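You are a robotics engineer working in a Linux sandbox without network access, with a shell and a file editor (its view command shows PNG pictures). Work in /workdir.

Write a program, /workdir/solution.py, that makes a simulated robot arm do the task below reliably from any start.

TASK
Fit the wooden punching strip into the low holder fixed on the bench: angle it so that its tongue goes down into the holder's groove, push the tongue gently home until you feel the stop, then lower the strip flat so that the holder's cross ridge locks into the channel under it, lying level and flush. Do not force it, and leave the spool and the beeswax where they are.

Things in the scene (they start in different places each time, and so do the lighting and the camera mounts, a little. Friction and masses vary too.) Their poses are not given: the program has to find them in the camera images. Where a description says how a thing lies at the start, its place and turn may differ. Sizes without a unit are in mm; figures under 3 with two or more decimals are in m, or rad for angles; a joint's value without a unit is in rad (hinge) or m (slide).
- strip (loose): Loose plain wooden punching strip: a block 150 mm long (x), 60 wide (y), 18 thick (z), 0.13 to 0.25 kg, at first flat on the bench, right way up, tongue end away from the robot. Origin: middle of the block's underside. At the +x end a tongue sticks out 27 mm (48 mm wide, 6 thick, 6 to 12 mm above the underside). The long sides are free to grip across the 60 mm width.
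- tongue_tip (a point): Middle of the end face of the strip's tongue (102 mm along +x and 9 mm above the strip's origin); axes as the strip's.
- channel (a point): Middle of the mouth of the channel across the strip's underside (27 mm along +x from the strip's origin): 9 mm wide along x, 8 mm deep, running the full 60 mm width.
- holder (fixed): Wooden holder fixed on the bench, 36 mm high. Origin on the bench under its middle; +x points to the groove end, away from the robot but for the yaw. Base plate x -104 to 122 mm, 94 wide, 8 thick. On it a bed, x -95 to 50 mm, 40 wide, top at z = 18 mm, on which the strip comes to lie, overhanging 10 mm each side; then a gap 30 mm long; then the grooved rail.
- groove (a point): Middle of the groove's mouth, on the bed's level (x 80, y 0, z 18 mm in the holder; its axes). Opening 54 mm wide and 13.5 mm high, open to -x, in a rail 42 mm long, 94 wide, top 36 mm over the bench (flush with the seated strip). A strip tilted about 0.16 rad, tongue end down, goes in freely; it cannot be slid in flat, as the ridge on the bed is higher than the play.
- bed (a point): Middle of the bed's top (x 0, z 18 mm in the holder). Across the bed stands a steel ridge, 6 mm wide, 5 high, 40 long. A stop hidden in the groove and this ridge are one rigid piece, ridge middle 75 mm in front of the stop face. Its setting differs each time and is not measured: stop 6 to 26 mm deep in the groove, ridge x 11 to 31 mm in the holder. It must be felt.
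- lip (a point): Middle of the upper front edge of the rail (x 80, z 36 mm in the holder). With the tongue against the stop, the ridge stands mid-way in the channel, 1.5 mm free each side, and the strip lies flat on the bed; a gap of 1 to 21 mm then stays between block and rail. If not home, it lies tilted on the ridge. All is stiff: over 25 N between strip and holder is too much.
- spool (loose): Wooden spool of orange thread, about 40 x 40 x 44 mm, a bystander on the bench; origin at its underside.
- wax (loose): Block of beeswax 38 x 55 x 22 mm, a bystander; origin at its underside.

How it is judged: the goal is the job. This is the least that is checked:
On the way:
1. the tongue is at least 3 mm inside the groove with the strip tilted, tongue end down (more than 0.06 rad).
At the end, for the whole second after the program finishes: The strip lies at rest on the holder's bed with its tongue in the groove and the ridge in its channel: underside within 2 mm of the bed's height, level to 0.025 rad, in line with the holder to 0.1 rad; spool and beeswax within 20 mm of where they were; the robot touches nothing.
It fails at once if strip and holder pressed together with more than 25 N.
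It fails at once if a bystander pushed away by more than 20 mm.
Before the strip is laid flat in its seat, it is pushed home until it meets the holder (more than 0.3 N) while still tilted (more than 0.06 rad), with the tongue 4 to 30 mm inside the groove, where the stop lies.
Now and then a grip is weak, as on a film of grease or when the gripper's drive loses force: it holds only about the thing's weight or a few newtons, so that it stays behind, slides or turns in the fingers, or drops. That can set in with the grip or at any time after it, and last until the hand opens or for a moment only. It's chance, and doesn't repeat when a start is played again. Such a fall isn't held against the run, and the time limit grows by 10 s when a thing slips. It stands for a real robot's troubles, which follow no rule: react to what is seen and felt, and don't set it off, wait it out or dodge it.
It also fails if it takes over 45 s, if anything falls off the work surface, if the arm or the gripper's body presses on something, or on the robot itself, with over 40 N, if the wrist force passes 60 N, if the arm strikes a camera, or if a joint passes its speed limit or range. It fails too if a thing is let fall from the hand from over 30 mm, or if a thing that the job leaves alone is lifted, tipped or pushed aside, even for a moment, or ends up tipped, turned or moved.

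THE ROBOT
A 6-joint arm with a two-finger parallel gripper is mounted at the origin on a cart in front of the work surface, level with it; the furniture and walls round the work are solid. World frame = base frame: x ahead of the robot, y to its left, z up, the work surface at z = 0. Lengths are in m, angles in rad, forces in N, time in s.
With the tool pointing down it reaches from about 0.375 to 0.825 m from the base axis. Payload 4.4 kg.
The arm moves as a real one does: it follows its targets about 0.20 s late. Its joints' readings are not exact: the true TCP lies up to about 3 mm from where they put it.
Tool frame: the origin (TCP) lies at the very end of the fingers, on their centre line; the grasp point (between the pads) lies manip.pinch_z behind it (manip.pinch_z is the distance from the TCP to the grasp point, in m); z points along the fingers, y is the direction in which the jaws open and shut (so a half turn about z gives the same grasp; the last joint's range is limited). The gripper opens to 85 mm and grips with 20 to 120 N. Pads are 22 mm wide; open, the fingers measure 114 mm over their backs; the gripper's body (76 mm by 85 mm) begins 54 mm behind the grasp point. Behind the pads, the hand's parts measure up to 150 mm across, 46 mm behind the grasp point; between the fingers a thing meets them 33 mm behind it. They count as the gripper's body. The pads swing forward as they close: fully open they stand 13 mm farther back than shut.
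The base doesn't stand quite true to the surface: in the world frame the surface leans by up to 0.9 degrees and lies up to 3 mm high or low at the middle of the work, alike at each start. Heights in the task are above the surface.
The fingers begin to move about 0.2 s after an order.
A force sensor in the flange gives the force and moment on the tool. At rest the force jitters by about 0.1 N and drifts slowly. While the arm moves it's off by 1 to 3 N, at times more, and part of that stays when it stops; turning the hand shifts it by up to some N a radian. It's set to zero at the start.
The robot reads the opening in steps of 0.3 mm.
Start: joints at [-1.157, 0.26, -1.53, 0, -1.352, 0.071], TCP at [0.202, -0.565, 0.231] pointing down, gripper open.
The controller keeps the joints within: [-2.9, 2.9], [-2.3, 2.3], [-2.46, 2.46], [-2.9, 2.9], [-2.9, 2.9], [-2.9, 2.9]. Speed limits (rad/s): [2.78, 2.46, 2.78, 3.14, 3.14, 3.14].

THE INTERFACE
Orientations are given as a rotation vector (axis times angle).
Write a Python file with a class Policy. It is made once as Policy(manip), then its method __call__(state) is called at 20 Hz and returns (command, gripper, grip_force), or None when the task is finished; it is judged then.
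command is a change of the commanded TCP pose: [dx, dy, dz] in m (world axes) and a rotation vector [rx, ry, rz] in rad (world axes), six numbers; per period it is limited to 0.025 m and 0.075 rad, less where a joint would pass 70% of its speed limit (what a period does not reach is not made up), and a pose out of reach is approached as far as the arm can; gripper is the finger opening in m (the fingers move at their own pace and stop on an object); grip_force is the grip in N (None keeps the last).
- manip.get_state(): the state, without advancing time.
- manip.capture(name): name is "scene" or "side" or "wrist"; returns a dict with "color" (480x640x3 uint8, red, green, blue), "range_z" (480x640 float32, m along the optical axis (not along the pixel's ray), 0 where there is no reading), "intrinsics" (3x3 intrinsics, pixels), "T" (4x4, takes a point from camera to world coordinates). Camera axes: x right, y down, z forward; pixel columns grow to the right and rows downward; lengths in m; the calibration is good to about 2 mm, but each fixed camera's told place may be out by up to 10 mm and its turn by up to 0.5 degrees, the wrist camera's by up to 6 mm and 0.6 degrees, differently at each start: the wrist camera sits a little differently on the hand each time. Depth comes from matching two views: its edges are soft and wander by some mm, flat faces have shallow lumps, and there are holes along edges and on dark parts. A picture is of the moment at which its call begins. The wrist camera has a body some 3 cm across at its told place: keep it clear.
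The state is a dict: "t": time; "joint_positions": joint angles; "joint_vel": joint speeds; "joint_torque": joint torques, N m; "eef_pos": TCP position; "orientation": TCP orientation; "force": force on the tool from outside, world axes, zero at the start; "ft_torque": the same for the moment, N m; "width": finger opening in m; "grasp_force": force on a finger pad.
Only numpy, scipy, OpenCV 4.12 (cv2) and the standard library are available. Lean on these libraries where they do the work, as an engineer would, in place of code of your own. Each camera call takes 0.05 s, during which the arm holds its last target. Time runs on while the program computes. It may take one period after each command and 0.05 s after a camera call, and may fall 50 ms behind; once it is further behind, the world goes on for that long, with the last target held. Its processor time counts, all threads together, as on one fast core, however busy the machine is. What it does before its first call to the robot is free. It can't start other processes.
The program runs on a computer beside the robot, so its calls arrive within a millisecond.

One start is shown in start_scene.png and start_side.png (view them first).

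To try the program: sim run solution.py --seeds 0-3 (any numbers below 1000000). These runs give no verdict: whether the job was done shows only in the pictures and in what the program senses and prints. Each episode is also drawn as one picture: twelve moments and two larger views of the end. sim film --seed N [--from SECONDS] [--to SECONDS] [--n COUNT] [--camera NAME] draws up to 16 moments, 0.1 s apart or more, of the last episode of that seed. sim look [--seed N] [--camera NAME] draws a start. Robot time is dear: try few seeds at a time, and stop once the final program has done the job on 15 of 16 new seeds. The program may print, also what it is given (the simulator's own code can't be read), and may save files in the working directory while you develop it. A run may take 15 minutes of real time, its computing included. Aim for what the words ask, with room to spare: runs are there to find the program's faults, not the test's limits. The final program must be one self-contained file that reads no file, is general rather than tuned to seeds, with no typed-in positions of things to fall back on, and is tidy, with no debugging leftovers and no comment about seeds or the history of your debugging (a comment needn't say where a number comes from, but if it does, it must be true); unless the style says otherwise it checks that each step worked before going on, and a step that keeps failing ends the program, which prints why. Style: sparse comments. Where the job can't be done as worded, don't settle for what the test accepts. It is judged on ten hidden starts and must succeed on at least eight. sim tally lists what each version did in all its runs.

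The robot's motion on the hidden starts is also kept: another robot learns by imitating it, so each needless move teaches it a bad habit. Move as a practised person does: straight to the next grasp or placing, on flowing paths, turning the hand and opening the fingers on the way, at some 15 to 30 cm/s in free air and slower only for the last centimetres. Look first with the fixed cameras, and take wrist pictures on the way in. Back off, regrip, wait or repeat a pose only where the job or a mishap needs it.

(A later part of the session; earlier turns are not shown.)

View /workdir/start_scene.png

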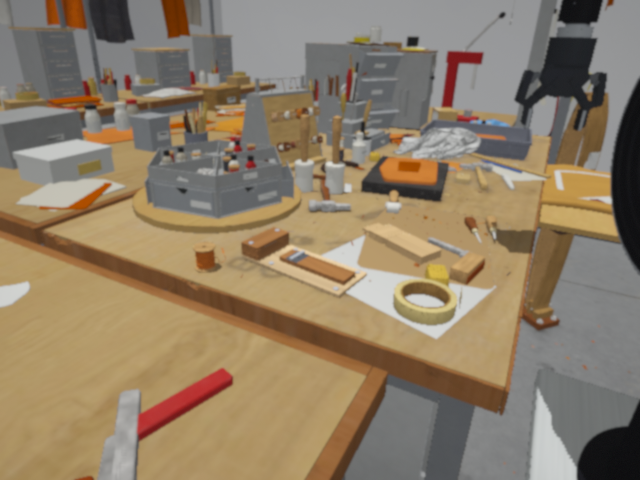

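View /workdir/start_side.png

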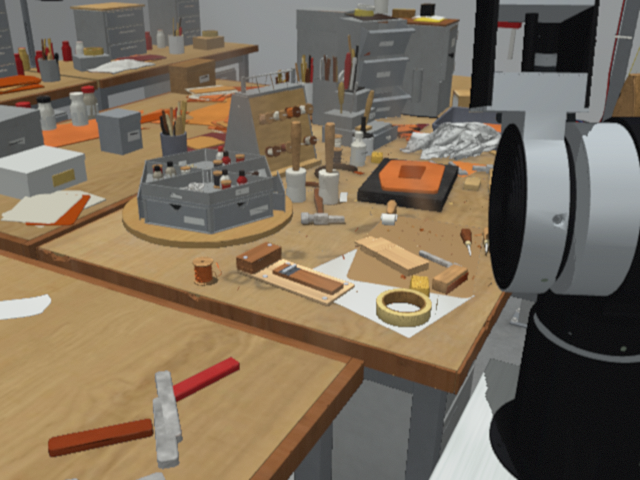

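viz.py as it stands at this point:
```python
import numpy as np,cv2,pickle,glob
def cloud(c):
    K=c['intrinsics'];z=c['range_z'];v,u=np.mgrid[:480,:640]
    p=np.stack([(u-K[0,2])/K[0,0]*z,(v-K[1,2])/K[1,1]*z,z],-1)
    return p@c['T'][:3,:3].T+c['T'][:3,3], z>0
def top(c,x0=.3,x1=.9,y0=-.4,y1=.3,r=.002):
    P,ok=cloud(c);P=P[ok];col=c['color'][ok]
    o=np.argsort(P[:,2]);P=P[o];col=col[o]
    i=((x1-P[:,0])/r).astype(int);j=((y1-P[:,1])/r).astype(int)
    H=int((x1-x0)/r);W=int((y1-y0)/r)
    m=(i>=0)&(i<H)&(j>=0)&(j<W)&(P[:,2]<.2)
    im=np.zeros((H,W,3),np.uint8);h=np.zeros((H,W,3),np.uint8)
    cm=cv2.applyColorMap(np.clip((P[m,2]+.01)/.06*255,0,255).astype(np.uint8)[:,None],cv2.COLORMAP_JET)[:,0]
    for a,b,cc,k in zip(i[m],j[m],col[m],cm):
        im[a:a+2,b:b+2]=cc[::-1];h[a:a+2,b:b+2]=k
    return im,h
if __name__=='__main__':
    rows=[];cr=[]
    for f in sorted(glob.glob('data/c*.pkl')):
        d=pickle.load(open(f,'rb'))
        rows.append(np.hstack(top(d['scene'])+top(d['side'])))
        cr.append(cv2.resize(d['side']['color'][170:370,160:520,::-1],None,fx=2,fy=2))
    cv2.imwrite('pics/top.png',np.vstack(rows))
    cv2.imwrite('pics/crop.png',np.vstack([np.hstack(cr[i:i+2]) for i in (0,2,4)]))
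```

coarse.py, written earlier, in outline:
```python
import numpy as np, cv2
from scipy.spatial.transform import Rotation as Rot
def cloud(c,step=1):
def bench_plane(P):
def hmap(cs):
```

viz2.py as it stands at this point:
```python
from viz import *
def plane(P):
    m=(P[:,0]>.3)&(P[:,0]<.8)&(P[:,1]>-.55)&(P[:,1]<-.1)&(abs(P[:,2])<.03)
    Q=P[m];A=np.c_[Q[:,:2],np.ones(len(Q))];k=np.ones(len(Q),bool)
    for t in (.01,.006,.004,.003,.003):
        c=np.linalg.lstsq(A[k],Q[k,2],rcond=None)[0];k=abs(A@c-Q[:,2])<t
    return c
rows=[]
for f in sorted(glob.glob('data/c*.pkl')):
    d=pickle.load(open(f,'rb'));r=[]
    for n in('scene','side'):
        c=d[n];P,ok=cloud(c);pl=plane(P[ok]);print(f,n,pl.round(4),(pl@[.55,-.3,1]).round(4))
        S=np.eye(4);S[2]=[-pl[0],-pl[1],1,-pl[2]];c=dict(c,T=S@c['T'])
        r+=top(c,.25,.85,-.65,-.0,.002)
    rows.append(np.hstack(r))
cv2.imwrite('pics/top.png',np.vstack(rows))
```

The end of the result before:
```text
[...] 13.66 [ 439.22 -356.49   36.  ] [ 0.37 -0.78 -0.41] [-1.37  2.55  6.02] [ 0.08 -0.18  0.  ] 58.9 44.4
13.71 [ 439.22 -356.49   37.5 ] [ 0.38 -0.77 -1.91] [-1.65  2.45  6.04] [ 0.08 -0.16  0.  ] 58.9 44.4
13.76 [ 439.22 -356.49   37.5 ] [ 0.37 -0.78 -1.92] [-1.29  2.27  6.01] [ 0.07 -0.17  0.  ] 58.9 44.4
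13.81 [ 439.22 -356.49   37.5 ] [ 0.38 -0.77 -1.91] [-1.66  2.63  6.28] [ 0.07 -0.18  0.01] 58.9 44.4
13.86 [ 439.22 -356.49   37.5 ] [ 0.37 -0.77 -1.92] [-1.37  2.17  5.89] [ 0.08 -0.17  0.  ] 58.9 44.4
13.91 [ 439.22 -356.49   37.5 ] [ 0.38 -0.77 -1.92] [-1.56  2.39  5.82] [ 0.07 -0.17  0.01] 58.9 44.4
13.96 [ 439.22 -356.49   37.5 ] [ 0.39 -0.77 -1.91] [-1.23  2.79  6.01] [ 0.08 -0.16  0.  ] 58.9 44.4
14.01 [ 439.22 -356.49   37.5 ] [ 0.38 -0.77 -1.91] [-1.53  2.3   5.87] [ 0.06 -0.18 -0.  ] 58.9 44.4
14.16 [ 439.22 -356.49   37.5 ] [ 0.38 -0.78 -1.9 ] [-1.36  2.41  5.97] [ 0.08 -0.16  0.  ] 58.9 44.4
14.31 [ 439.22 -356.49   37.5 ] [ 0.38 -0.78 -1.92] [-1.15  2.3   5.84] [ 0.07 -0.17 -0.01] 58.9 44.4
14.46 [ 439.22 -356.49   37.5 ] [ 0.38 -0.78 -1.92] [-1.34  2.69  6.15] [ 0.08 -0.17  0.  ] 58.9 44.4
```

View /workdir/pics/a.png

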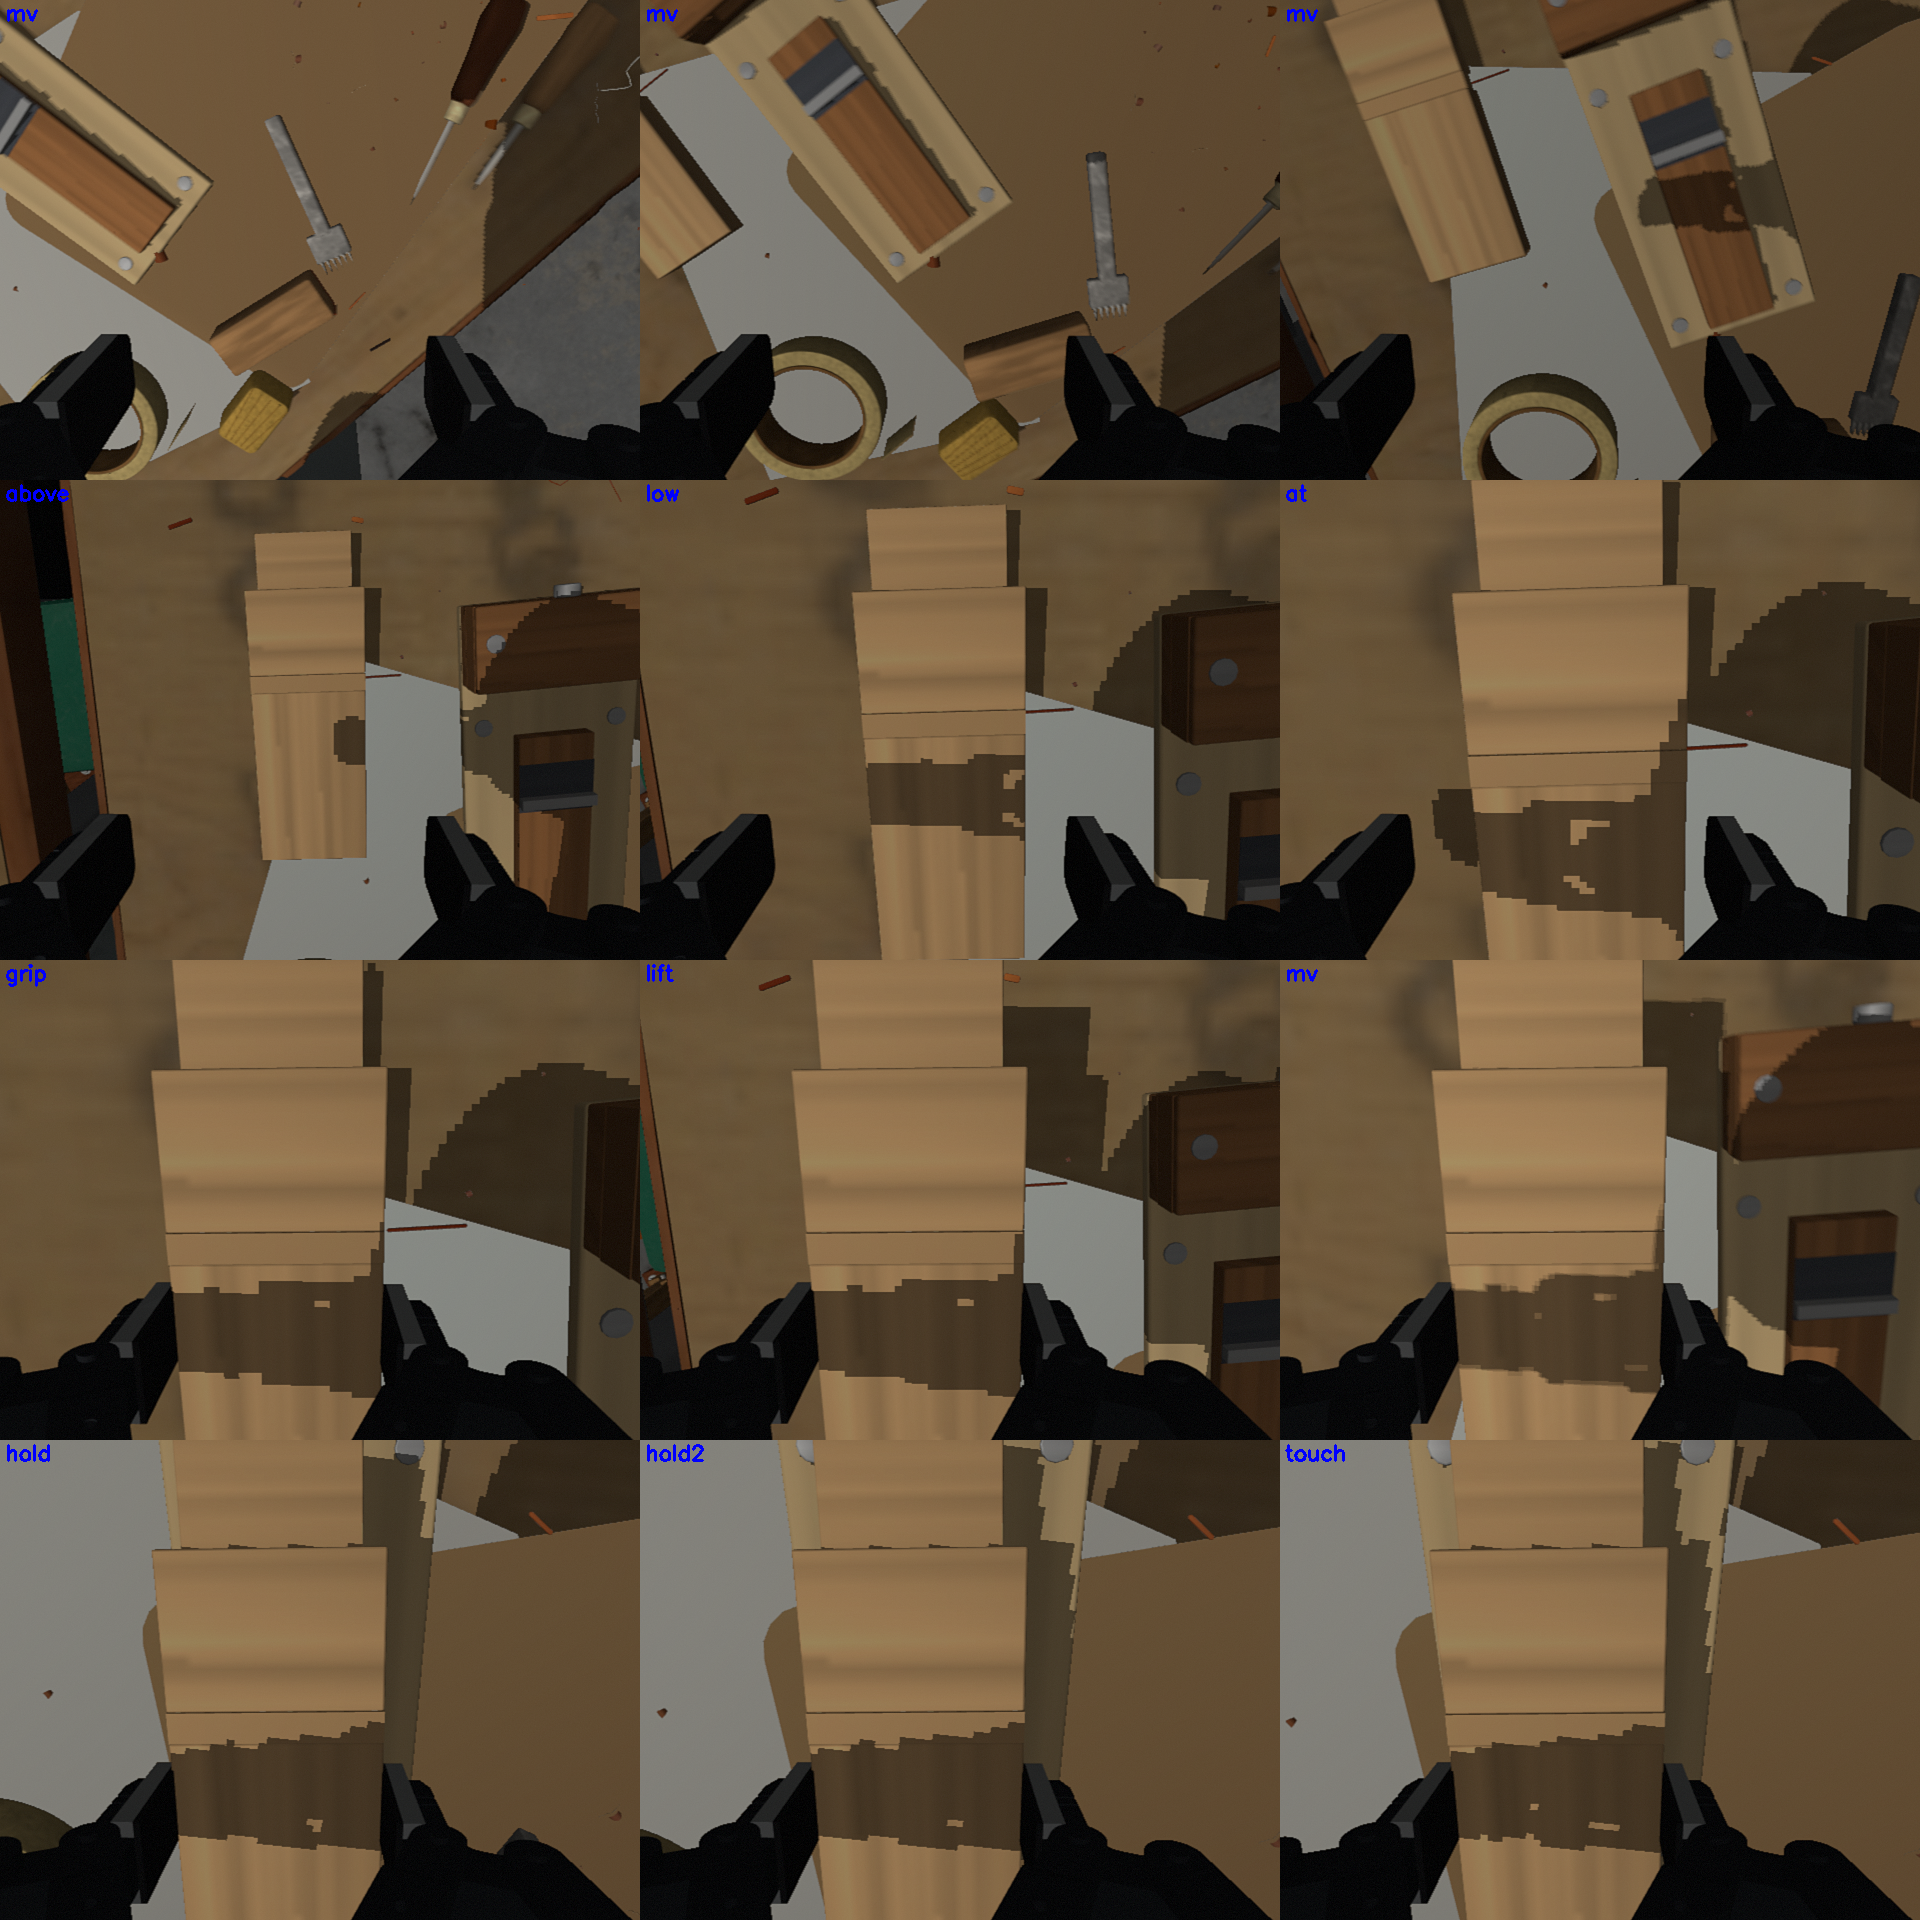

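```bash
cd /workdir; cat > kin.py <<'E'
import pickle,glob,numpy as np
from scipy.spatial.transform import Rotation as Rot
from scipy.optimize import least_squares
np.set_printoptions(precision=4,suppress=True,linewidth=220)
def fk(q,x):
    # product of exponentials about the first sample
    W=x[:18].reshape(6,3);P=x[18:].reshape(6,3);q=np.atleast_2d(q)
    p=np.tile(p0,(len(q),1));R=Rot.from_rotvec(np.tile(r0,(len(q),1)))
    for j in range(5,-1,-1):
        r=Rot.from_rotvec(np.outer(q[:,j]-q0[j],W[j]/np.linalg.norm(W[j])));p=r.apply(p-P[j])+P[j];R=r*R
    return p,R
L=[pickle.load(open(f,'rb'))[0] for f in sorted(glob.glob('data/e_*.pkl'))]
S=[s[0] for l in L for s in l[::3]]
Q=np.array([s['joint_positions'] for s in S]);PP=np.array([s['eef_pos'] for s in S]);RR=Rot.from_rotvec([s['orientation'] for s in S])
print(Q[[0,30,60,90]])
def fk2(q,x):
    q=np.atleast_2d(q);n=len(q)
    r=lambda a,v:Rot.from_rotvec(np.outer(a,v))
    R1=r(q[:,0],[0,0,1]);R2=R1*r(q[:,1],[0,1,0]);R3=R2*r(q[:,2],[0,-1,0]);R4=R3*r(q[:,3],[0,0,1]);R5=R4*r(q[:,4],[0,-1,0]);R6=R5*r(q[:,5],[0,0,1])
    p=np.array([0,0,x[0]])+R2.apply([x[1],x[2],x[3]])+R3.apply([x[4],0,x[5]])+R5.apply([0,x[7],x[6]])
    return p,R6*Rot.from_rotvec(x[8:11])
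def res(x):
    p,R=fk2(Q,x);return np.r_[(p-PP).ravel(),(R*RR.inv()).as_rotvec().ravel()*.3]
o=least_squares(res,[.3,0,0,.4,0,.4,.3,0,0,0,3]);X=o.x;print(X,abs(o.fun).max())
def ik(p,r,q):
    R=Rot.from_rotvec(r)
    def f(q):
        a,b=fk2(q,X);return np.r_[a[0]-p,(b*R.inv()).as_rotvec()[0]]
    return least_squares(f,q,method='lm').x
if __name__=='__main__':
  np.set_printoptions(precision=2)
  for st,p,r in L[2][-95:]:
    q=st['joint_positions'];qc=ik(p,r,q)
    print('%.2f'%st['t'],(qc-L[2][-1][0]['joint_positions'])[[1,2,4]]*1e3,(qc-q)*1e3,st['joint_vel'][[1,2,4]]*1e3,st['joint_torque'],st['force'][2].round(1))
E
python3 kin.py
```

```text
[[-1.1568  0.2605 -1.5304  0.0001 -1.3517  0.0713]
 [-0.5546  0.4479 -1.6772  0.0014 -1.0092 -0.8551]
 [-0.3288  0.239  -1.9328 -0.0711 -1.1067 -0.4022]
 [-0.3225  0.2865 -1.9519 -0.0754 -1.0502 -0.3801]]
[ 0.3451  0.      0.0211  0.3758 -0.      0.5142  0.3652 -0.0638 -0.     -0.      3.1415] 5.1616824372656066e-11
9.83 [-39.86   3.78 -43.34] [-26.4   23.29  25.79 -22.14 -17.36 -44.92] [ 167.82  179.33 -112.64] [-13.82 -45.05  56.81  -8.08  -7.01  -0.7 ] -2.1
9.88 [-37.26   6.77 -45.13] [-20.83  17.97  20.38 -18.35 -13.85 -36.  ] [147.14 156.23 -98.28] [-12.2  -54.57  54.27  -8.02  -6.96  -0.69] -2.3
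9.93 [-36.36   7.81 -45.74] [-14.74  12.13  14.32 -13.74 -10.03 -26.13] [120.89 127.38 -78.37] [-10.14 -62.77  52.02  -7.75  -6.93  -0.67] -3.0
9.98 [-36.36   7.81 -45.74] [ -9.15   6.86   8.7   -9.47  -6.54 -16.99] [ 89.51  96.24 -60.65] [ -8.17 -69.27  49.89  -7.57  -6.87  -0.67] -3.1
10.03 [-36.36   7.81 -45.74] [ -5.1    3.2    4.72  -6.41  -4.03 -10.4 ] [ 56.37  62.87 -41.01] [ -7.75 -71.86  48.97  -7.56  -6.89  -0.64] -2.8
10.08 [-36.36   7.81 -45.74] [-2.59  1.19  2.31 -4.38 -2.39 -6.01] [ 24.89  33.62 -26.36] [ -9.93 -68.15  50.29  -7.64  -6.9   -0.64] -2.6
10.13 [-36.36   7.81 -45.74] [-1.28  0.59  1.19 -3.11 -1.34 -3.22] [  0.16  12.71 -17.48] [-13.44 -59.    53.28  -7.78  -6.96  -0.66] -2.5
10.18 [-36.36   7.81 -45.74] [-0.78  0.6   0.87 -2.29 -0.67 -1.46] [  0.19   3.3  -10.71] [-16.88 -60.15  56.09  -7.8   -6.92  -0.7 ] -2.2
10.23 [-36.36   7.81 -45.74] [-0.66  0.58  0.84 -1.77 -0.28 -0.39] [-0.45  0.2  -5.71] [-19.19 -61.45  57.98  -7.88  -6.92  -0.69] -2.5
10.28 [-36.36   7.81 -45.74] [-0.65  0.59  0.83 -1.44 -0.02  0.27] [-0.1  -0.   -3.15] [-20.42 -62.48  59.2   -7.91  -6.93  -0.71] -2.9
10.33 [-36.36   7.81 -45.74] [-0.61  0.6   0.83 -1.21  0.12  0.67] [-0.2   0.9  -2.66] [-20.81 -63.24  60.4   -7.91  -6.96  -0.72] -3.0
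10.43 [-35.89   7.67 -45.13] [-0.32  1.08  0.7  -0.97  0.84  1.09] [-0.07  0.72 -0.46] [-20.46 -64.36  62.72  -7.93  -6.97  -0.71] -2.3
10.48 [-34.58   7.28 -43.45] [-0.12  2.39  0.3  -1.    2.53  1.39] [-0.82 -0.25  0.35] [-20.19 -63.21  63.62  -7.92  -6.82  -0.7 ] -2.5
10.53 [-32.61   6.7  -40.91] [ 0.09  4.38 -0.27 -1.06  5.08  1.72] [-0.23  0.36  0.08] [-20.   -58.03  63.96  -7.92  -6.13  -0.72] -3.0
10.58 [-30.12   5.99 -37.73] [ 0.24  6.84 -0.97 -1.18  8.25  2.12] [0.19 0.02 0.53] [-19.92 -47.58  63.4   -7.94  -4.55  -0.67] -2.8
10.63 [-27.27   5.21 -34.13] [ 0.4   9.7  -1.77 -1.28 11.86  2.59] [ 0.93 -0.33  1.07] [-19.87 -31.28  61.88  -7.94  -1.78  -0.61] -3.0
10.68 [-24.24   4.4  -30.32] [ 0.5  12.63 -2.58 -1.35 15.67  3.08] [ 7.5  -0.88  0.99] [-19.97 -14.43  59.36  -7.91   2.3   -0.45] -2.5
10.73 [-21.19   3.62 -26.51] [ 0.56 14.88 -3.34 -1.37 19.49  3.58] [25.64  0.14 -0.41] [-20.11  -5.39  55.91  -7.9    7.69  -0.25] -2.5
10.78 [-18.29   2.91 -22.93] [ 0.6  15.93 -4.08 -1.41 19.96  4.04] [ 47.62  -0.11 104.22] [-20.14  -3.84  51.64  -7.9    6.78  -0.03] -2.5
10.83 [-15.72   2.3  -19.77] [ 0.63 15.6  -4.7  -1.42 17.87  4.45] [67.13  0.12 95.73] [-20.22  -8.91  46.62  -7.89   5.95   0.26] -2.2
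10.88 [-13.66   1.83 -17.26] [ 0.66 13.93 -5.16 -1.37 15.97  4.78] [80.32 -0.78 84.62] [-20.22 -18.62  41.16  -7.92   6.14   0.57] -2.3
10.93 [-12.3    1.52 -15.59] [ 0.69 11.15 -5.46 -1.3  13.61  4.94] [83.81  0.14 78.66] [-20.16 -30.63  35.31  -7.94   6.12   0.85] -1.9
10.98 [-11.8    1.41 -14.99] [ 0.7   7.53 -5.57 -1.16 10.55  3.69] [79.63 -0.95 67.09] [-20.04 -42.8   29.4   -7.93   6.05   0.64] -2.0
11.03 [-11.8    1.41 -14.99] [ 0.72  3.9  -5.56 -1.04  7.51  3.29] [65.36  0.48 53.91] [-19.98 -53.39  23.62  -7.95   5.97   0.73] -2.0
11.08 [-11.8    1.41 -14.99] [ 0.73  1.18 -5.57 -0.93  5.22  2.7 ] [43.84  1.02 36.63] [-19.92 -60.17  18.11  -7.95   5.92   0.7 ] -1.6
11.13 [-11.8    1.41 -14.99] [ 0.75 -0.49 -5.57 -0.86  3.64  2.36] [21.9  -0.53 25.62] [-19.91 -61.16  12.81  -7.94   5.95   0.71] -2.5
11.18 [-11.8    1.41 -14.99] [ 0.75 -1.08 -5.55 -0.8   2.58  2.08] [ 1.43 -0.88 17.36] [-19.9  -56.8    7.56  -7.94   5.98   0.7 ] -2.4
11.23 [-11.8    1.41 -14.99] [ 0.76 -1.08 -5.57 -0.75  1.84  1.88] [ 0.72 -1.21 11.81] [-19.9  -58.83   2.33  -7.9    5.99   0.71] -2.3
11.28 [-11.8    1.41 -14.99] [ 0.76 -1.06 -5.52 -0.72  1.37  1.71] [-0.01 -5.07  8.79] [-19.86 -62.39  -1.31  -7.88   5.98   0.71] -2.1
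11.33 [-11.8    1.41 -14.99] [ 0.75 -1.06 -4.88 -0.7   1.03  1.61] [ -0.58 -19.64   4.17] [-19.83 -65.79   0.61  -7.87   5.96   0.69] -2.2
11.38 [-11.8    1.41 -14.99] [ 0.75 -1.07 -3.77 -0.68  0.84  1.5 ] [  0.49 -24.72   1.78] [-19.77 -69.08   3.77  -7.87   6.03   0.69] -2.0
11.43 [-11.8    1.41 -14.99] [ 0.74 -1.06 -2.51 -0.71  0.74  1.45] [  0.24 -22.47   1.65] [-19.73 -72.32   6.5   -7.86   6.05   0.7 ] -2.7
11.48 [-11.8    1.41 -14.99] [ 0.76 -1.07 -1.5  -0.67  0.61  1.38] [ -0.41 -15.59   2.09] [-19.73 -75.52   7.89  -7.87   6.06   0.73] -2.4
11.58 [-11.38   1.32 -14.48] [ 0.76 -0.65 -0.71 -0.7   1.    1.39] [-0.11 -3.07  1.07] [-19.66 -81.79   7.16  -7.86   6.06   0.71] -2.4
11.63 [-10.96   1.22 -13.98] [ 0.76 -0.23 -0.76 -0.76  1.4   1.43] [-0.25  0.57  3.08] [-19.63 -83.61   6.15  -7.84   6.08   0.7 ] -2.2
11.68 [-10.54   1.13 -13.47] [ 0.76  0.19 -0.86 -0.78  1.72  1.45] [-0.28  0.23  5.26] [-19.61 -84.25   5.58  -7.88   6.06   0.71] -2.7
11.73 [-10.12   1.04 -12.96] [ 0.75  0.62 -0.95 -0.81  1.9   1.46] [ 0.16 -0.03  6.89] [-19.57 -84.12   4.87  -7.9    6.04   0.7 ] -2.7
11.78 [ -9.7    0.95 -12.45] [ 0.77  1.05 -1.05 -0.83  2.05  1.46] [0.57 0.15 8.13] [-19.54 -83.29   4.05  -7.92   6.06   0.71] -2.8
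11.83 [ -9.27   0.86 -11.94] [ 0.76  1.46 -1.12 -0.86  2.11  1.46] [-0.57  0.69  9.29] [-19.52 -81.83   3.17  -7.98   6.05   0.71] -2.4
11.88 [ -8.85   0.77 -11.43] [ 0.75  1.88 -1.22 -0.89  2.16  1.47] [ 0.11 -0.42 10.01] [-19.51 -79.7    2.19  -8.04   6.06   0.72] -2.6
11.93 [ -8.43   0.68 -10.92] [ 0.77  2.3  -1.31 -0.93  2.2   1.47] [-0.09  0.12 10.42] [-19.46 -76.96   1.11  -8.09   6.05   0.71] -2.4
11.98 [ -8.01   0.59 -10.42] [ 0.75  2.72 -1.4  -0.95  2.2   1.46] [0.19 0.21 9.24] [-19.44 -73.58  -0.04  -8.19   6.05   0.71] -2.7
12.03 [-7.58  0.5  -9.91] [ 0.77  3.15 -1.47 -0.98  2.18  1.46] [-0.2  -1.53  9.59] [-19.39 -69.5   -0.83  -8.26   6.05   0.72] -2.2
12.08 [-7.16  0.41 -9.4 ] [ 0.76  3.57 -1.17 -1.    2.16  1.46] [  0.55 -11.42  10.94] [-19.36 -64.74   2.67  -8.37   6.01   0.73] -2.8
12.13 [-6.74  0.33 -8.89] [ 0.74  4.01 -0.59 -1.04  2.23  1.44] [  0.21 -13.41   9.96] [-19.33 -59.32   5.61  -8.44   6.06   0.69] -2.7
12.18 [-6.31  0.24 -8.38] [ 0.75  4.42 -0.09 -1.07  2.23  1.44] [-0.24 -9.7  10.75] [-19.33 -53.19   7.2   -8.56   6.1    0.72] -2.5
12.23 [-5.89  0.15 -7.88] [ 0.75  4.85  0.16 -1.1   2.21  1.42] [ 0.36 -3.83 10.84] [-19.29 -46.42   7.4   -8.7    6.07   0.71] -2.4
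12.28 [-5.46  0.07 -7.37] [ 0.74  5.28  0.11 -1.13  2.2   1.42] [-0.05 -0.   11.21] [-19.27 -38.98   6.99  -8.83   6.06   0.7 ] -2.5
12.33 [-5.04 -0.02 -6.86] [ 0.74  5.7   0.03 -1.15  2.19  1.44] [-0.46 -0.25 11.71] [-19.26 -30.87   7.22  -8.98   6.04   0.7 ] -2.3
12.38 [-4.61 -0.1  -6.35] [ 0.75  6.09 -0.04 -1.17  2.18  1.44] [ 3.49  0.9  10.88] [-19.23 -24.08   7.38  -9.12   6.08   0.7 ] -2.4
12.43 [-4.19 -0.19 -5.85] [ 0.76  6.14 -0.12 -1.22  2.19  1.44] [11.96 -0.35 11.13] [-19.19 -23.05   7.42  -9.28   6.06   0.7 ] -2.0
12.48 [-3.76 -0.27 -5.34] [ 0.74  5.8  -0.22 -1.25  2.19  1.44] [19.4   0.31 10.07] [-19.17 -25.1    7.39  -9.46   6.06   0.7 ] -1.9
12.53 [-3.33 -0.36 -4.83] [ 0.75  5.15 -0.3  -0.95  2.19  1.44] [23.71  0.84 10.52] [-19.17 -28.91   7.24  -8.4    6.08   0.72] -2.1
12.58 [-2.91 -0.44 -4.33] [ 0.76  4.32 -0.37 -0.07  2.18  1.45] [25.71 -0.69 11.23] [-19.13 -33.17   7.03  -7.42   6.05   0.72] -2.4
12.63 [-2.48 -0.52 -3.82] [ 0.75  3.47 -0.46 -0.04  2.19  1.43] [23.54 -0.26  8.45] [-19.09 -36.85   6.71  -7.45   6.07   0.7 ] -1.6
12.68 [-2.05 -0.61 -3.31] [ 0.74  2.77 -0.55 -0.09  2.19  1.44] [19.18  0.21 11.09] [-19.08 -39.18   6.35  -7.25   6.06   0.68] -1.1
12.73 [-1.62 -0.69 -2.81] [ 0.74  2.31 -0.64 -0.12  2.17  1.44] [14.55 -0.    9.06] [-19.06 -39.61   5.9   -7.08   6.05   0.71] 0.4
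12.78 [-1.19 -0.77 -2.3 ] [ 0.76  2.12 -0.73 -0.13  2.21  1.46] [ 9.66  0.07 10.32] [-19.03 -38.44   5.35  -6.91   6.11   0.7 ] 1.0
12.83 [-0.77 -0.85 -1.79] [ 0.75  2.15 -0.8  -0.16  2.24  1.49] [ 6.33 -0.33 10.37] [-19.01 -36.3    4.72  -6.76   6.16   0.74] 1.4
12.88 [-0.34 -0.93 -1.29] [ 0.72  2.36 -0.9  -0.2   2.27  1.5 ] [3.74 1.04 9.22] [-19.02 -33.84   4.    -6.64   6.19   0.75] 1.9
12.93 [ 0.09 -1.01 -0.78] [ 0.74  2.63 -0.98 -0.21  2.24  1.48] [ 3.07 -0.33 11.1 ] [-18.97 -31.65   3.26  -6.46   6.19   0.76] 2.1
12.98 [ 0.52 -1.09 -0.28] [ 0.74  2.87 -1.05 -0.26  2.26  1.49] [ 5.39 -0.55 11.  ] [-18.95 -30.05   2.38  -6.35   6.2    0.74] 2.2
13.03 [ 0.95 -1.17  0.23] [ 0.75  3.01 -1.13 -0.29  2.24  1.48] [ 6.32 -0.38 10.21] [-18.94 -29.19   1.44  -6.23   6.21   0.73] 3.1
13.08 [ 0.95 -1.17  0.23] [ 0.75  2.67 -1.13 -0.28  1.72  1.39] [8.03 0.02 9.9 ] [-18.91 -28.99   0.44  -6.12   6.22   0.72] 3.5
13.13 [ 0.95 -1.17  0.23] [ 0.74  2.24 -1.16 -0.28  1.24  1.31] [8.89 0.03 7.35] [-18.91 -30.2   -0.55  -6.01   6.2    0.72] 4.7
13.18 [ 0.95 -1.17  0.23] [ 0.75  1.8  -1.16 -0.26  0.89  1.22] [9.14 0.57 5.36] [-18.89 -31.8   -1.49  -5.88   6.17   0.72] 5.0
13.23 [ 0.95 -1.17  0.23] [ 0.75  1.41 -1.17 -0.26  0.61  1.1 ] [ 6.42  0.09 17.08] [-18.87 -33.01  -1.91  -5.82   6.15   0.71] 5.2
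13.28 [ 0.95 -1.17  0.23] [ 0.75  1.14 -1.17 -0.26  0.4   1.1 ] [ 4.45 -0.21  0.9 ] [-18.89 -33.34  -1.96  -5.85   6.1    0.67] 5.8
13.33 [ 0.95 -1.17  0.23] [ 0.74  1.01 -1.15 -0.32  0.3   1.15] [0.85 0.62 3.65] [-18.86 -33.02  -1.99  -5.83   5.97   0.68] 4.7
13.38 [ 0.95 -1.17  0.23] [ 0.74  0.93 -1.17 -0.29  0.25  1.12] [ 0.64  0.2  -0.18] [-18.87 -32.36  -2.03  -5.85   6.07   0.67] 5.1
13.43 [ 0.95 -1.17  0.23] [ 0.74  0.94 -1.17 -0.29  0.24  1.12] [-0.2   1.24 -0.95] [-18.88 -32.06  -2.04  -5.86   6.09   0.67] 5.1
13.48 [ 0.95 -1.17  0.23] [ 0.74  0.95 -1.14 -0.31  0.23  1.13] [-0.55  0.3   0.04] [-18.86 -32.02  -2.02  -5.86   6.11   0.7 ] 5.0
13.53 [ 0.95 -1.17  0.23] [ 0.73  0.93 -1.17 -0.29  0.24  1.13] [-0.95  1.17 -0.58] [-18.86 -31.99  -2.03  -5.85   6.12   0.69] 5.4
13.58 [ 0.95 -1.17  0.23] [ 0.75  0.93 -1.14 -0.31  0.21  1.14] [ 0.58  0.79 -0.31] [-18.87 -31.97  -2.04  -5.85   6.13   0.7 ] 5.1
13.63 [ 0.95 -1.17  0.23] [ 0.73  0.94 -1.16 -0.29  0.23  1.14] [ 0.69 -0.34  0.34] [-18.88 -31.97  -2.05  -5.84   6.14   0.69] 4.9
13.68 [ 0.95 -1.17  0.23] [ 0.75  0.93 -1.18 -0.3   0.23  1.13] [-0.3   0.13 -1.24] [-18.86 -31.98  -2.05  -5.86   6.13   0.68] 4.9
13.73 [ 0.95 -1.17  0.23] [ 0.74  0.93 -1.18 -0.29  0.23  1.14] [-0.32 -0.18 -0.08] [-18.86 -31.98  -2.03  -5.88   6.14   0.67] 5.1
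13.78 [ 0.95 -1.17  0.23] [ 0.74  0.94 -1.17 -0.29  0.22  1.13] [ 1.19  0.83 -0.28] [-18.86 -31.99  -2.05  -5.86   6.13   0.69] 5.0
13.88 [-1.19 -0.77 -2.3 ] [ 0.74 -1.21 -0.76 -0.17 -2.31  0.8 ] [ 0.76 -0.23  0.18] [-18.87 -32.3   -2.03  -5.86   6.12   0.68] 5.1
13.93 [-3.33 -0.36 -4.83] [ 0.74 -3.34 -0.35 -0.01 -4.82  0.48] [ 0.45  0.84 -0.26] [-18.86 -39.12  -1.41  -5.81   5.45   0.66] 5.2
13.98 [-3.33 -0.36 -4.83] [ 0.75 -3.37 -0.34  0.01 -4.84  0.48] [ 0.4  -0.6   0.38] [-18.84 -50.72  -0.27  -5.74   3.97   0.6 ] 5.3
14.03 [-3.33 -0.36 -4.83] [ 0.73 -3.35 -0.34  0.01 -4.84  0.46] [-0.44  0.04 -0.74] [-18.84 -58.33   0.63  -5.63   2.42   0.58] 4.9
14.08 [-3.33 -0.36 -4.83] [ 0.75 -3.35 -0.34  0.01 -4.83  0.47] [ 0.11 -0.3   0.56] [-18.84 -62.11   1.17  -5.54   1.25   0.52] 5.2
14.13 [-3.33 -0.36 -4.83] [ 0.74 -3.35 -0.35  0.02 -4.84  0.46] [-0.31 -0.79  0.84] [-18.85 -64.03   1.52  -5.51   0.43   0.49] 4.9
14.18 [-3.33 -0.36 -4.83] [ 0.73 -3.35 -0.35 -0.01 -4.82  0.47] [-0.3   0.3  -0.83] [-18.84 -64.98   1.66  -5.45  -0.08   0.49] 5.3
14.23 [-3.33 -0.36 -4.83] [ 0.75 -3.34 -0.36 -0.01 -4.83  0.46] [0.76 0.3  0.38] [-18.86 -65.54   1.81  -5.45  -0.45   0.44] 5.0
14.28 [-3.33 -0.36 -4.83] [ 0.74 -3.34 -0.35  0.   -4.84  0.47] [-0.14 -0.05 -0.12] [-18.83 -65.85   1.87  -5.42  -0.63   0.44] 5.2
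14.33 [-3.33 -0.36 -4.83] [ 0.75 -3.35 -0.35  0.02 -4.83  0.45] [0.64 0.   0.42] [-18.84 -65.98   1.91  -5.42  -0.75   0.43] 5.0
14.38 [-3.33 -0.36 -4.83] [ 0.75 -3.36 -0.35  0.01 -4.84  0.46] [-0.1   0.19 -0.58] [-18.85 -66.1    1.93  -5.42  -0.82   0.44] 5.0
14.43 [-3.33 -0.36 -4.83] [ 0.74 -3.36 -0.35 -0.   -4.85  0.48] [ 0.18  0.3  -0.14] [-18.83 -66.14   1.95  -5.43  -0.89   0.43] 4.8
14.48 [-3.33 -0.36 -4.83] [ 0.75 -3.34 -0.35  0.01 -4.83  0.46] [ 0.11 -0.08  0.15] [-18.85 -66.19   1.97  -5.42  -0.91   0.43] 4.9
14.53 [-3.33 -0.36 -4.83] [ 0.72 -3.36 -0.34  0.   -4.84  0.45] [-0.65 -0.16  0.44] [-18.84 -66.19   1.98  -5.41  -0.91   0.41] 5.1
14.58 [-3.33 -0.36 -4.83] [ 0.74 -3.34 -0.35  0.01 -4.84  0.45] [0.71 0.84 1.05] [-18.86 -66.18   1.98  -5.4   -0.94   0.41] 4.9
14.63 [-3.33 -0.36 -4.83] [ 0.73 -3.36 -0.35 -0.   -4.84  0.47] [ 0.29 -0.35 -0.26] [-18.85 -66.2    1.97  -5.4   -0.95   0.43] 4.9
14.68 [-3.33 -0.36 -4.83] [ 0.74 -3.33 -0.36 -0.01 -4.83  0.46] [-0.04 -1.01  0.14] [-18.84 -66.22   1.98  -5.41  -0.96   0.41] 5.1
```

```bash
cd /workdir; cat > v4.py <<'E'
import pickle,glob,numpy as np,cv2
from viz import cloud
from coarse import bench_plane
from scipy.spatial.transform import Rotation as Rot
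np.set_printoptions(precision=2,suppress=True,linewidth=200)
def Th(st):
    T=np.eye(4);T[:3,:3]=Rot.from_rotvec(st['orientation']).as_matrix();T[:3,3]=st['eef_pos'];return T
rows=[]
for f in sorted(glob.glob('data/c*.pkl')):
    d=pickle.load(open(f,'rb'));c=d['wrist'];M=np.linalg.inv(Th(d['st']))@c['T']
    P,ok=cloud(dict(c,T=M));P=P[ok&(c['range_z']<.2)]*1e3
    im=np.zeros((300,1400,3),'u1')
    def put(u,v,col):
        u=u.astype(int);v=v.astype(int);m=(u>=0)&(u<1400)&(v>=0)&(v<300);im[v[m],u[m]]=col
    put(P[:,1]*4+400,-P[:,2]*4,(255,255,255))
    for s,o,col in((1,950,(0,255,0)),(-1,1250,(0,200,255))):
        m=(P[:,1]*s>30)&(P[:,1]*s<50);put(P[m,0]*4+o,-P[m,2]*4,col);cv2.line(im,(o+44,0),(o+44,300),(0,0,255));cv2.line(im,(o-44,0),(o-44,300),(0,0,255))
    for y in(-42.5,42.5):cv2.line(im,(int(400+y*4),0),(int(400+y*4),300),(0,0,255))
    cv2.line(im,(0,52),(1400,52),(0,0,255));rows.append(im)
cv2.imwrite('pics/a.png',np.vstack(rows));print(M*1e3)
for f in sorted(glob.glob('data/e_*.pkl')):
    log,pics,co=pickle.load(open(f,'rb'))
    for n,st,c in pics:
        P,ok=cloud(c);P=P[ok];P=P[P[:,2]>-.02][::5];pl=bench_plane(P)
        A=np.c_[P[:,:2],np.ones(len(P))]
        for t in(.002,.001,.001):
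            k=abs(A@pl-P[:,2])<t;pl=np.linalg.lstsq(A[k],P[k,2],rcond=None)[0]
        r=A@pl-P[:,2]
        print(f,n,pl[:2]*1e3,(pl@[.52,-.3,1]*1e3).round(2),(r[abs(r)<.003].std()*1e3).round(2),(np.linalg.inv(Th(st))@c['T'])[:3,3]*1e3)
E
python3 v4.py
```

View /workdir/pics/a.png

```text
[[  -1.75 -965.26 -261.27   67.22]
 [1000.     -1.58   -0.88   12.3 ]
 [   0.44 -261.27  965.27 -143.66]
 [   0.      0.      0.   1000.  ]]
data/e_459.pkl mv [-4.44  2.43] 6.89 0.85 [  67.22   12.28 -143.67]
data/e_459.pkl mv [-7.73  2.83] 5.91 0.83 [  67.21   12.3  -143.65]
data/e_459.pkl mv [-13.56   2.91] 4.78 0.8 [  67.21   12.29 -143.65]
data/e_459.pkl above [-17.86   2.37] 4.19 0.76 [  67.23   12.29 -143.66]
data/e_459.pkl low [-18.57   2.98] 4.08 0.72 [  67.22   12.29 -143.66]
data/e_459.pkl at [-19.72   3.42] 3.99 0.69 [  67.21   12.28 -143.64]
data/e_459.pkl grip [-19.69   3.41] 3.99 0.69 [  67.22   12.29 -143.66]
data/e_459.pkl lift [-19.39   2.46] 4.1 0.72 [  67.22   12.28 -143.67]
data/e_459.pkl mv [-33.01  38.74] 8.14 1.25 [  67.21   12.29 -143.66]
data/e_459.pkl hold [-12.56   1.14] 3.83 0.69 [  67.21   12.29 -143.65]
data/e_459.pkl hold2 [-12.26   1.14] 3.81 0.68 [  67.22   12.29 -143.65]
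data/e_459.pkl touch [-12.67   1.14] 3.74 0.67 [  67.22   12.3  -143.66]
data/e_484.pkl mv [-11.63  -9.3 ] 1.41 0.87 [  67.22   12.29 -143.65]
data/e_484.pkl mv [-11.3  -10.37] 1.89 0.84 [  67.23   12.29 -143.66]
data/e_484.pkl mv [-12.72 -11.42] 2.09 0.8 [  67.22   12.29 -143.66]
data/e_484.pkl above [-11.36 -11.5 ] 2.28 0.79 [  67.22   12.29 -143.65]
data/e_484.pkl low [-10.89 -10.89] 1.9 0.72 [  67.22   12.3  -143.66]
data/e_484.pkl at [-12.09 -10.96] 1.76 0.7 [  67.22   12.29 -143.66]
data/e_484.pkl grip [-12.88 -10.82] 1.82 0.7 [  67.22   12.3  -143.66]
data/e_484.pkl lift [-12.02 -10.88] 2.02 0.73 [  67.22   12.29 -143.65]
data/e_484.pkl mv [-25.04 -32.67] 5.27 1.46 [  67.22   12.3  -143.66]
data/e_484.pkl hold [-11.48  -9.78] 1.7 0.7 [  67.22   12.3  -143.66]
data/e_484.pkl hold2 [-11.63  -9.8 ] 1.63 0.68 [  67.22   12.29 -143.66]
data/e_484.pkl touch [-11.86  -9.85] 1.56 0.68 [  67.23   12.29 -143.67]
data/e_500.pkl mv [-8.03 -2.09] 4.27 0.86 [  67.22   12.3  -143.67]
data/e_500.pkl mv [-9.69 -2.84] 3.82 0.83 [  67.22   12.29 -143.67]
data/e_500.pkl mv [-12.84  -3.93] 3.27 0.81 [  67.21   12.29 -143.64]
data/e_500.pkl above [-13.59  -4.93] 3.11 0.79 [  67.22   12.29 -143.67]
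data/e_500.pkl low [-14.2   -5.08] 3.03 0.73 [  67.21   12.3  -143.65]
data/e_500.pkl at [-15.78  -5.13] 2.97 0.72 [  67.22   12.3  -143.66]
data/e_500.pkl grip [-15.98  -5.03] 2.97 0.71 [  67.21   12.29 -143.66]
data/e_500.pkl lift [-14.64  -4.99] 3.06 0.73 [  67.22   12.28 -143.66]
data/e_500.pkl mv [-16.35 -42.53] 8.56 1.25 [  67.22   12.29 -143.67]
data/e_500.pkl hold [-16.73  -2.32] 2.84 0.7 [  67.22   12.29 -143.66]
data/e_500.pkl hold2 [-17.51  -2.5 ] 2.78 0.69 [  67.22   12.29 -143.66]
data/e_500.pkl touch [-17.98  -2.31] 2.77 0.69 [  67.22   12.29 -143.65]
```

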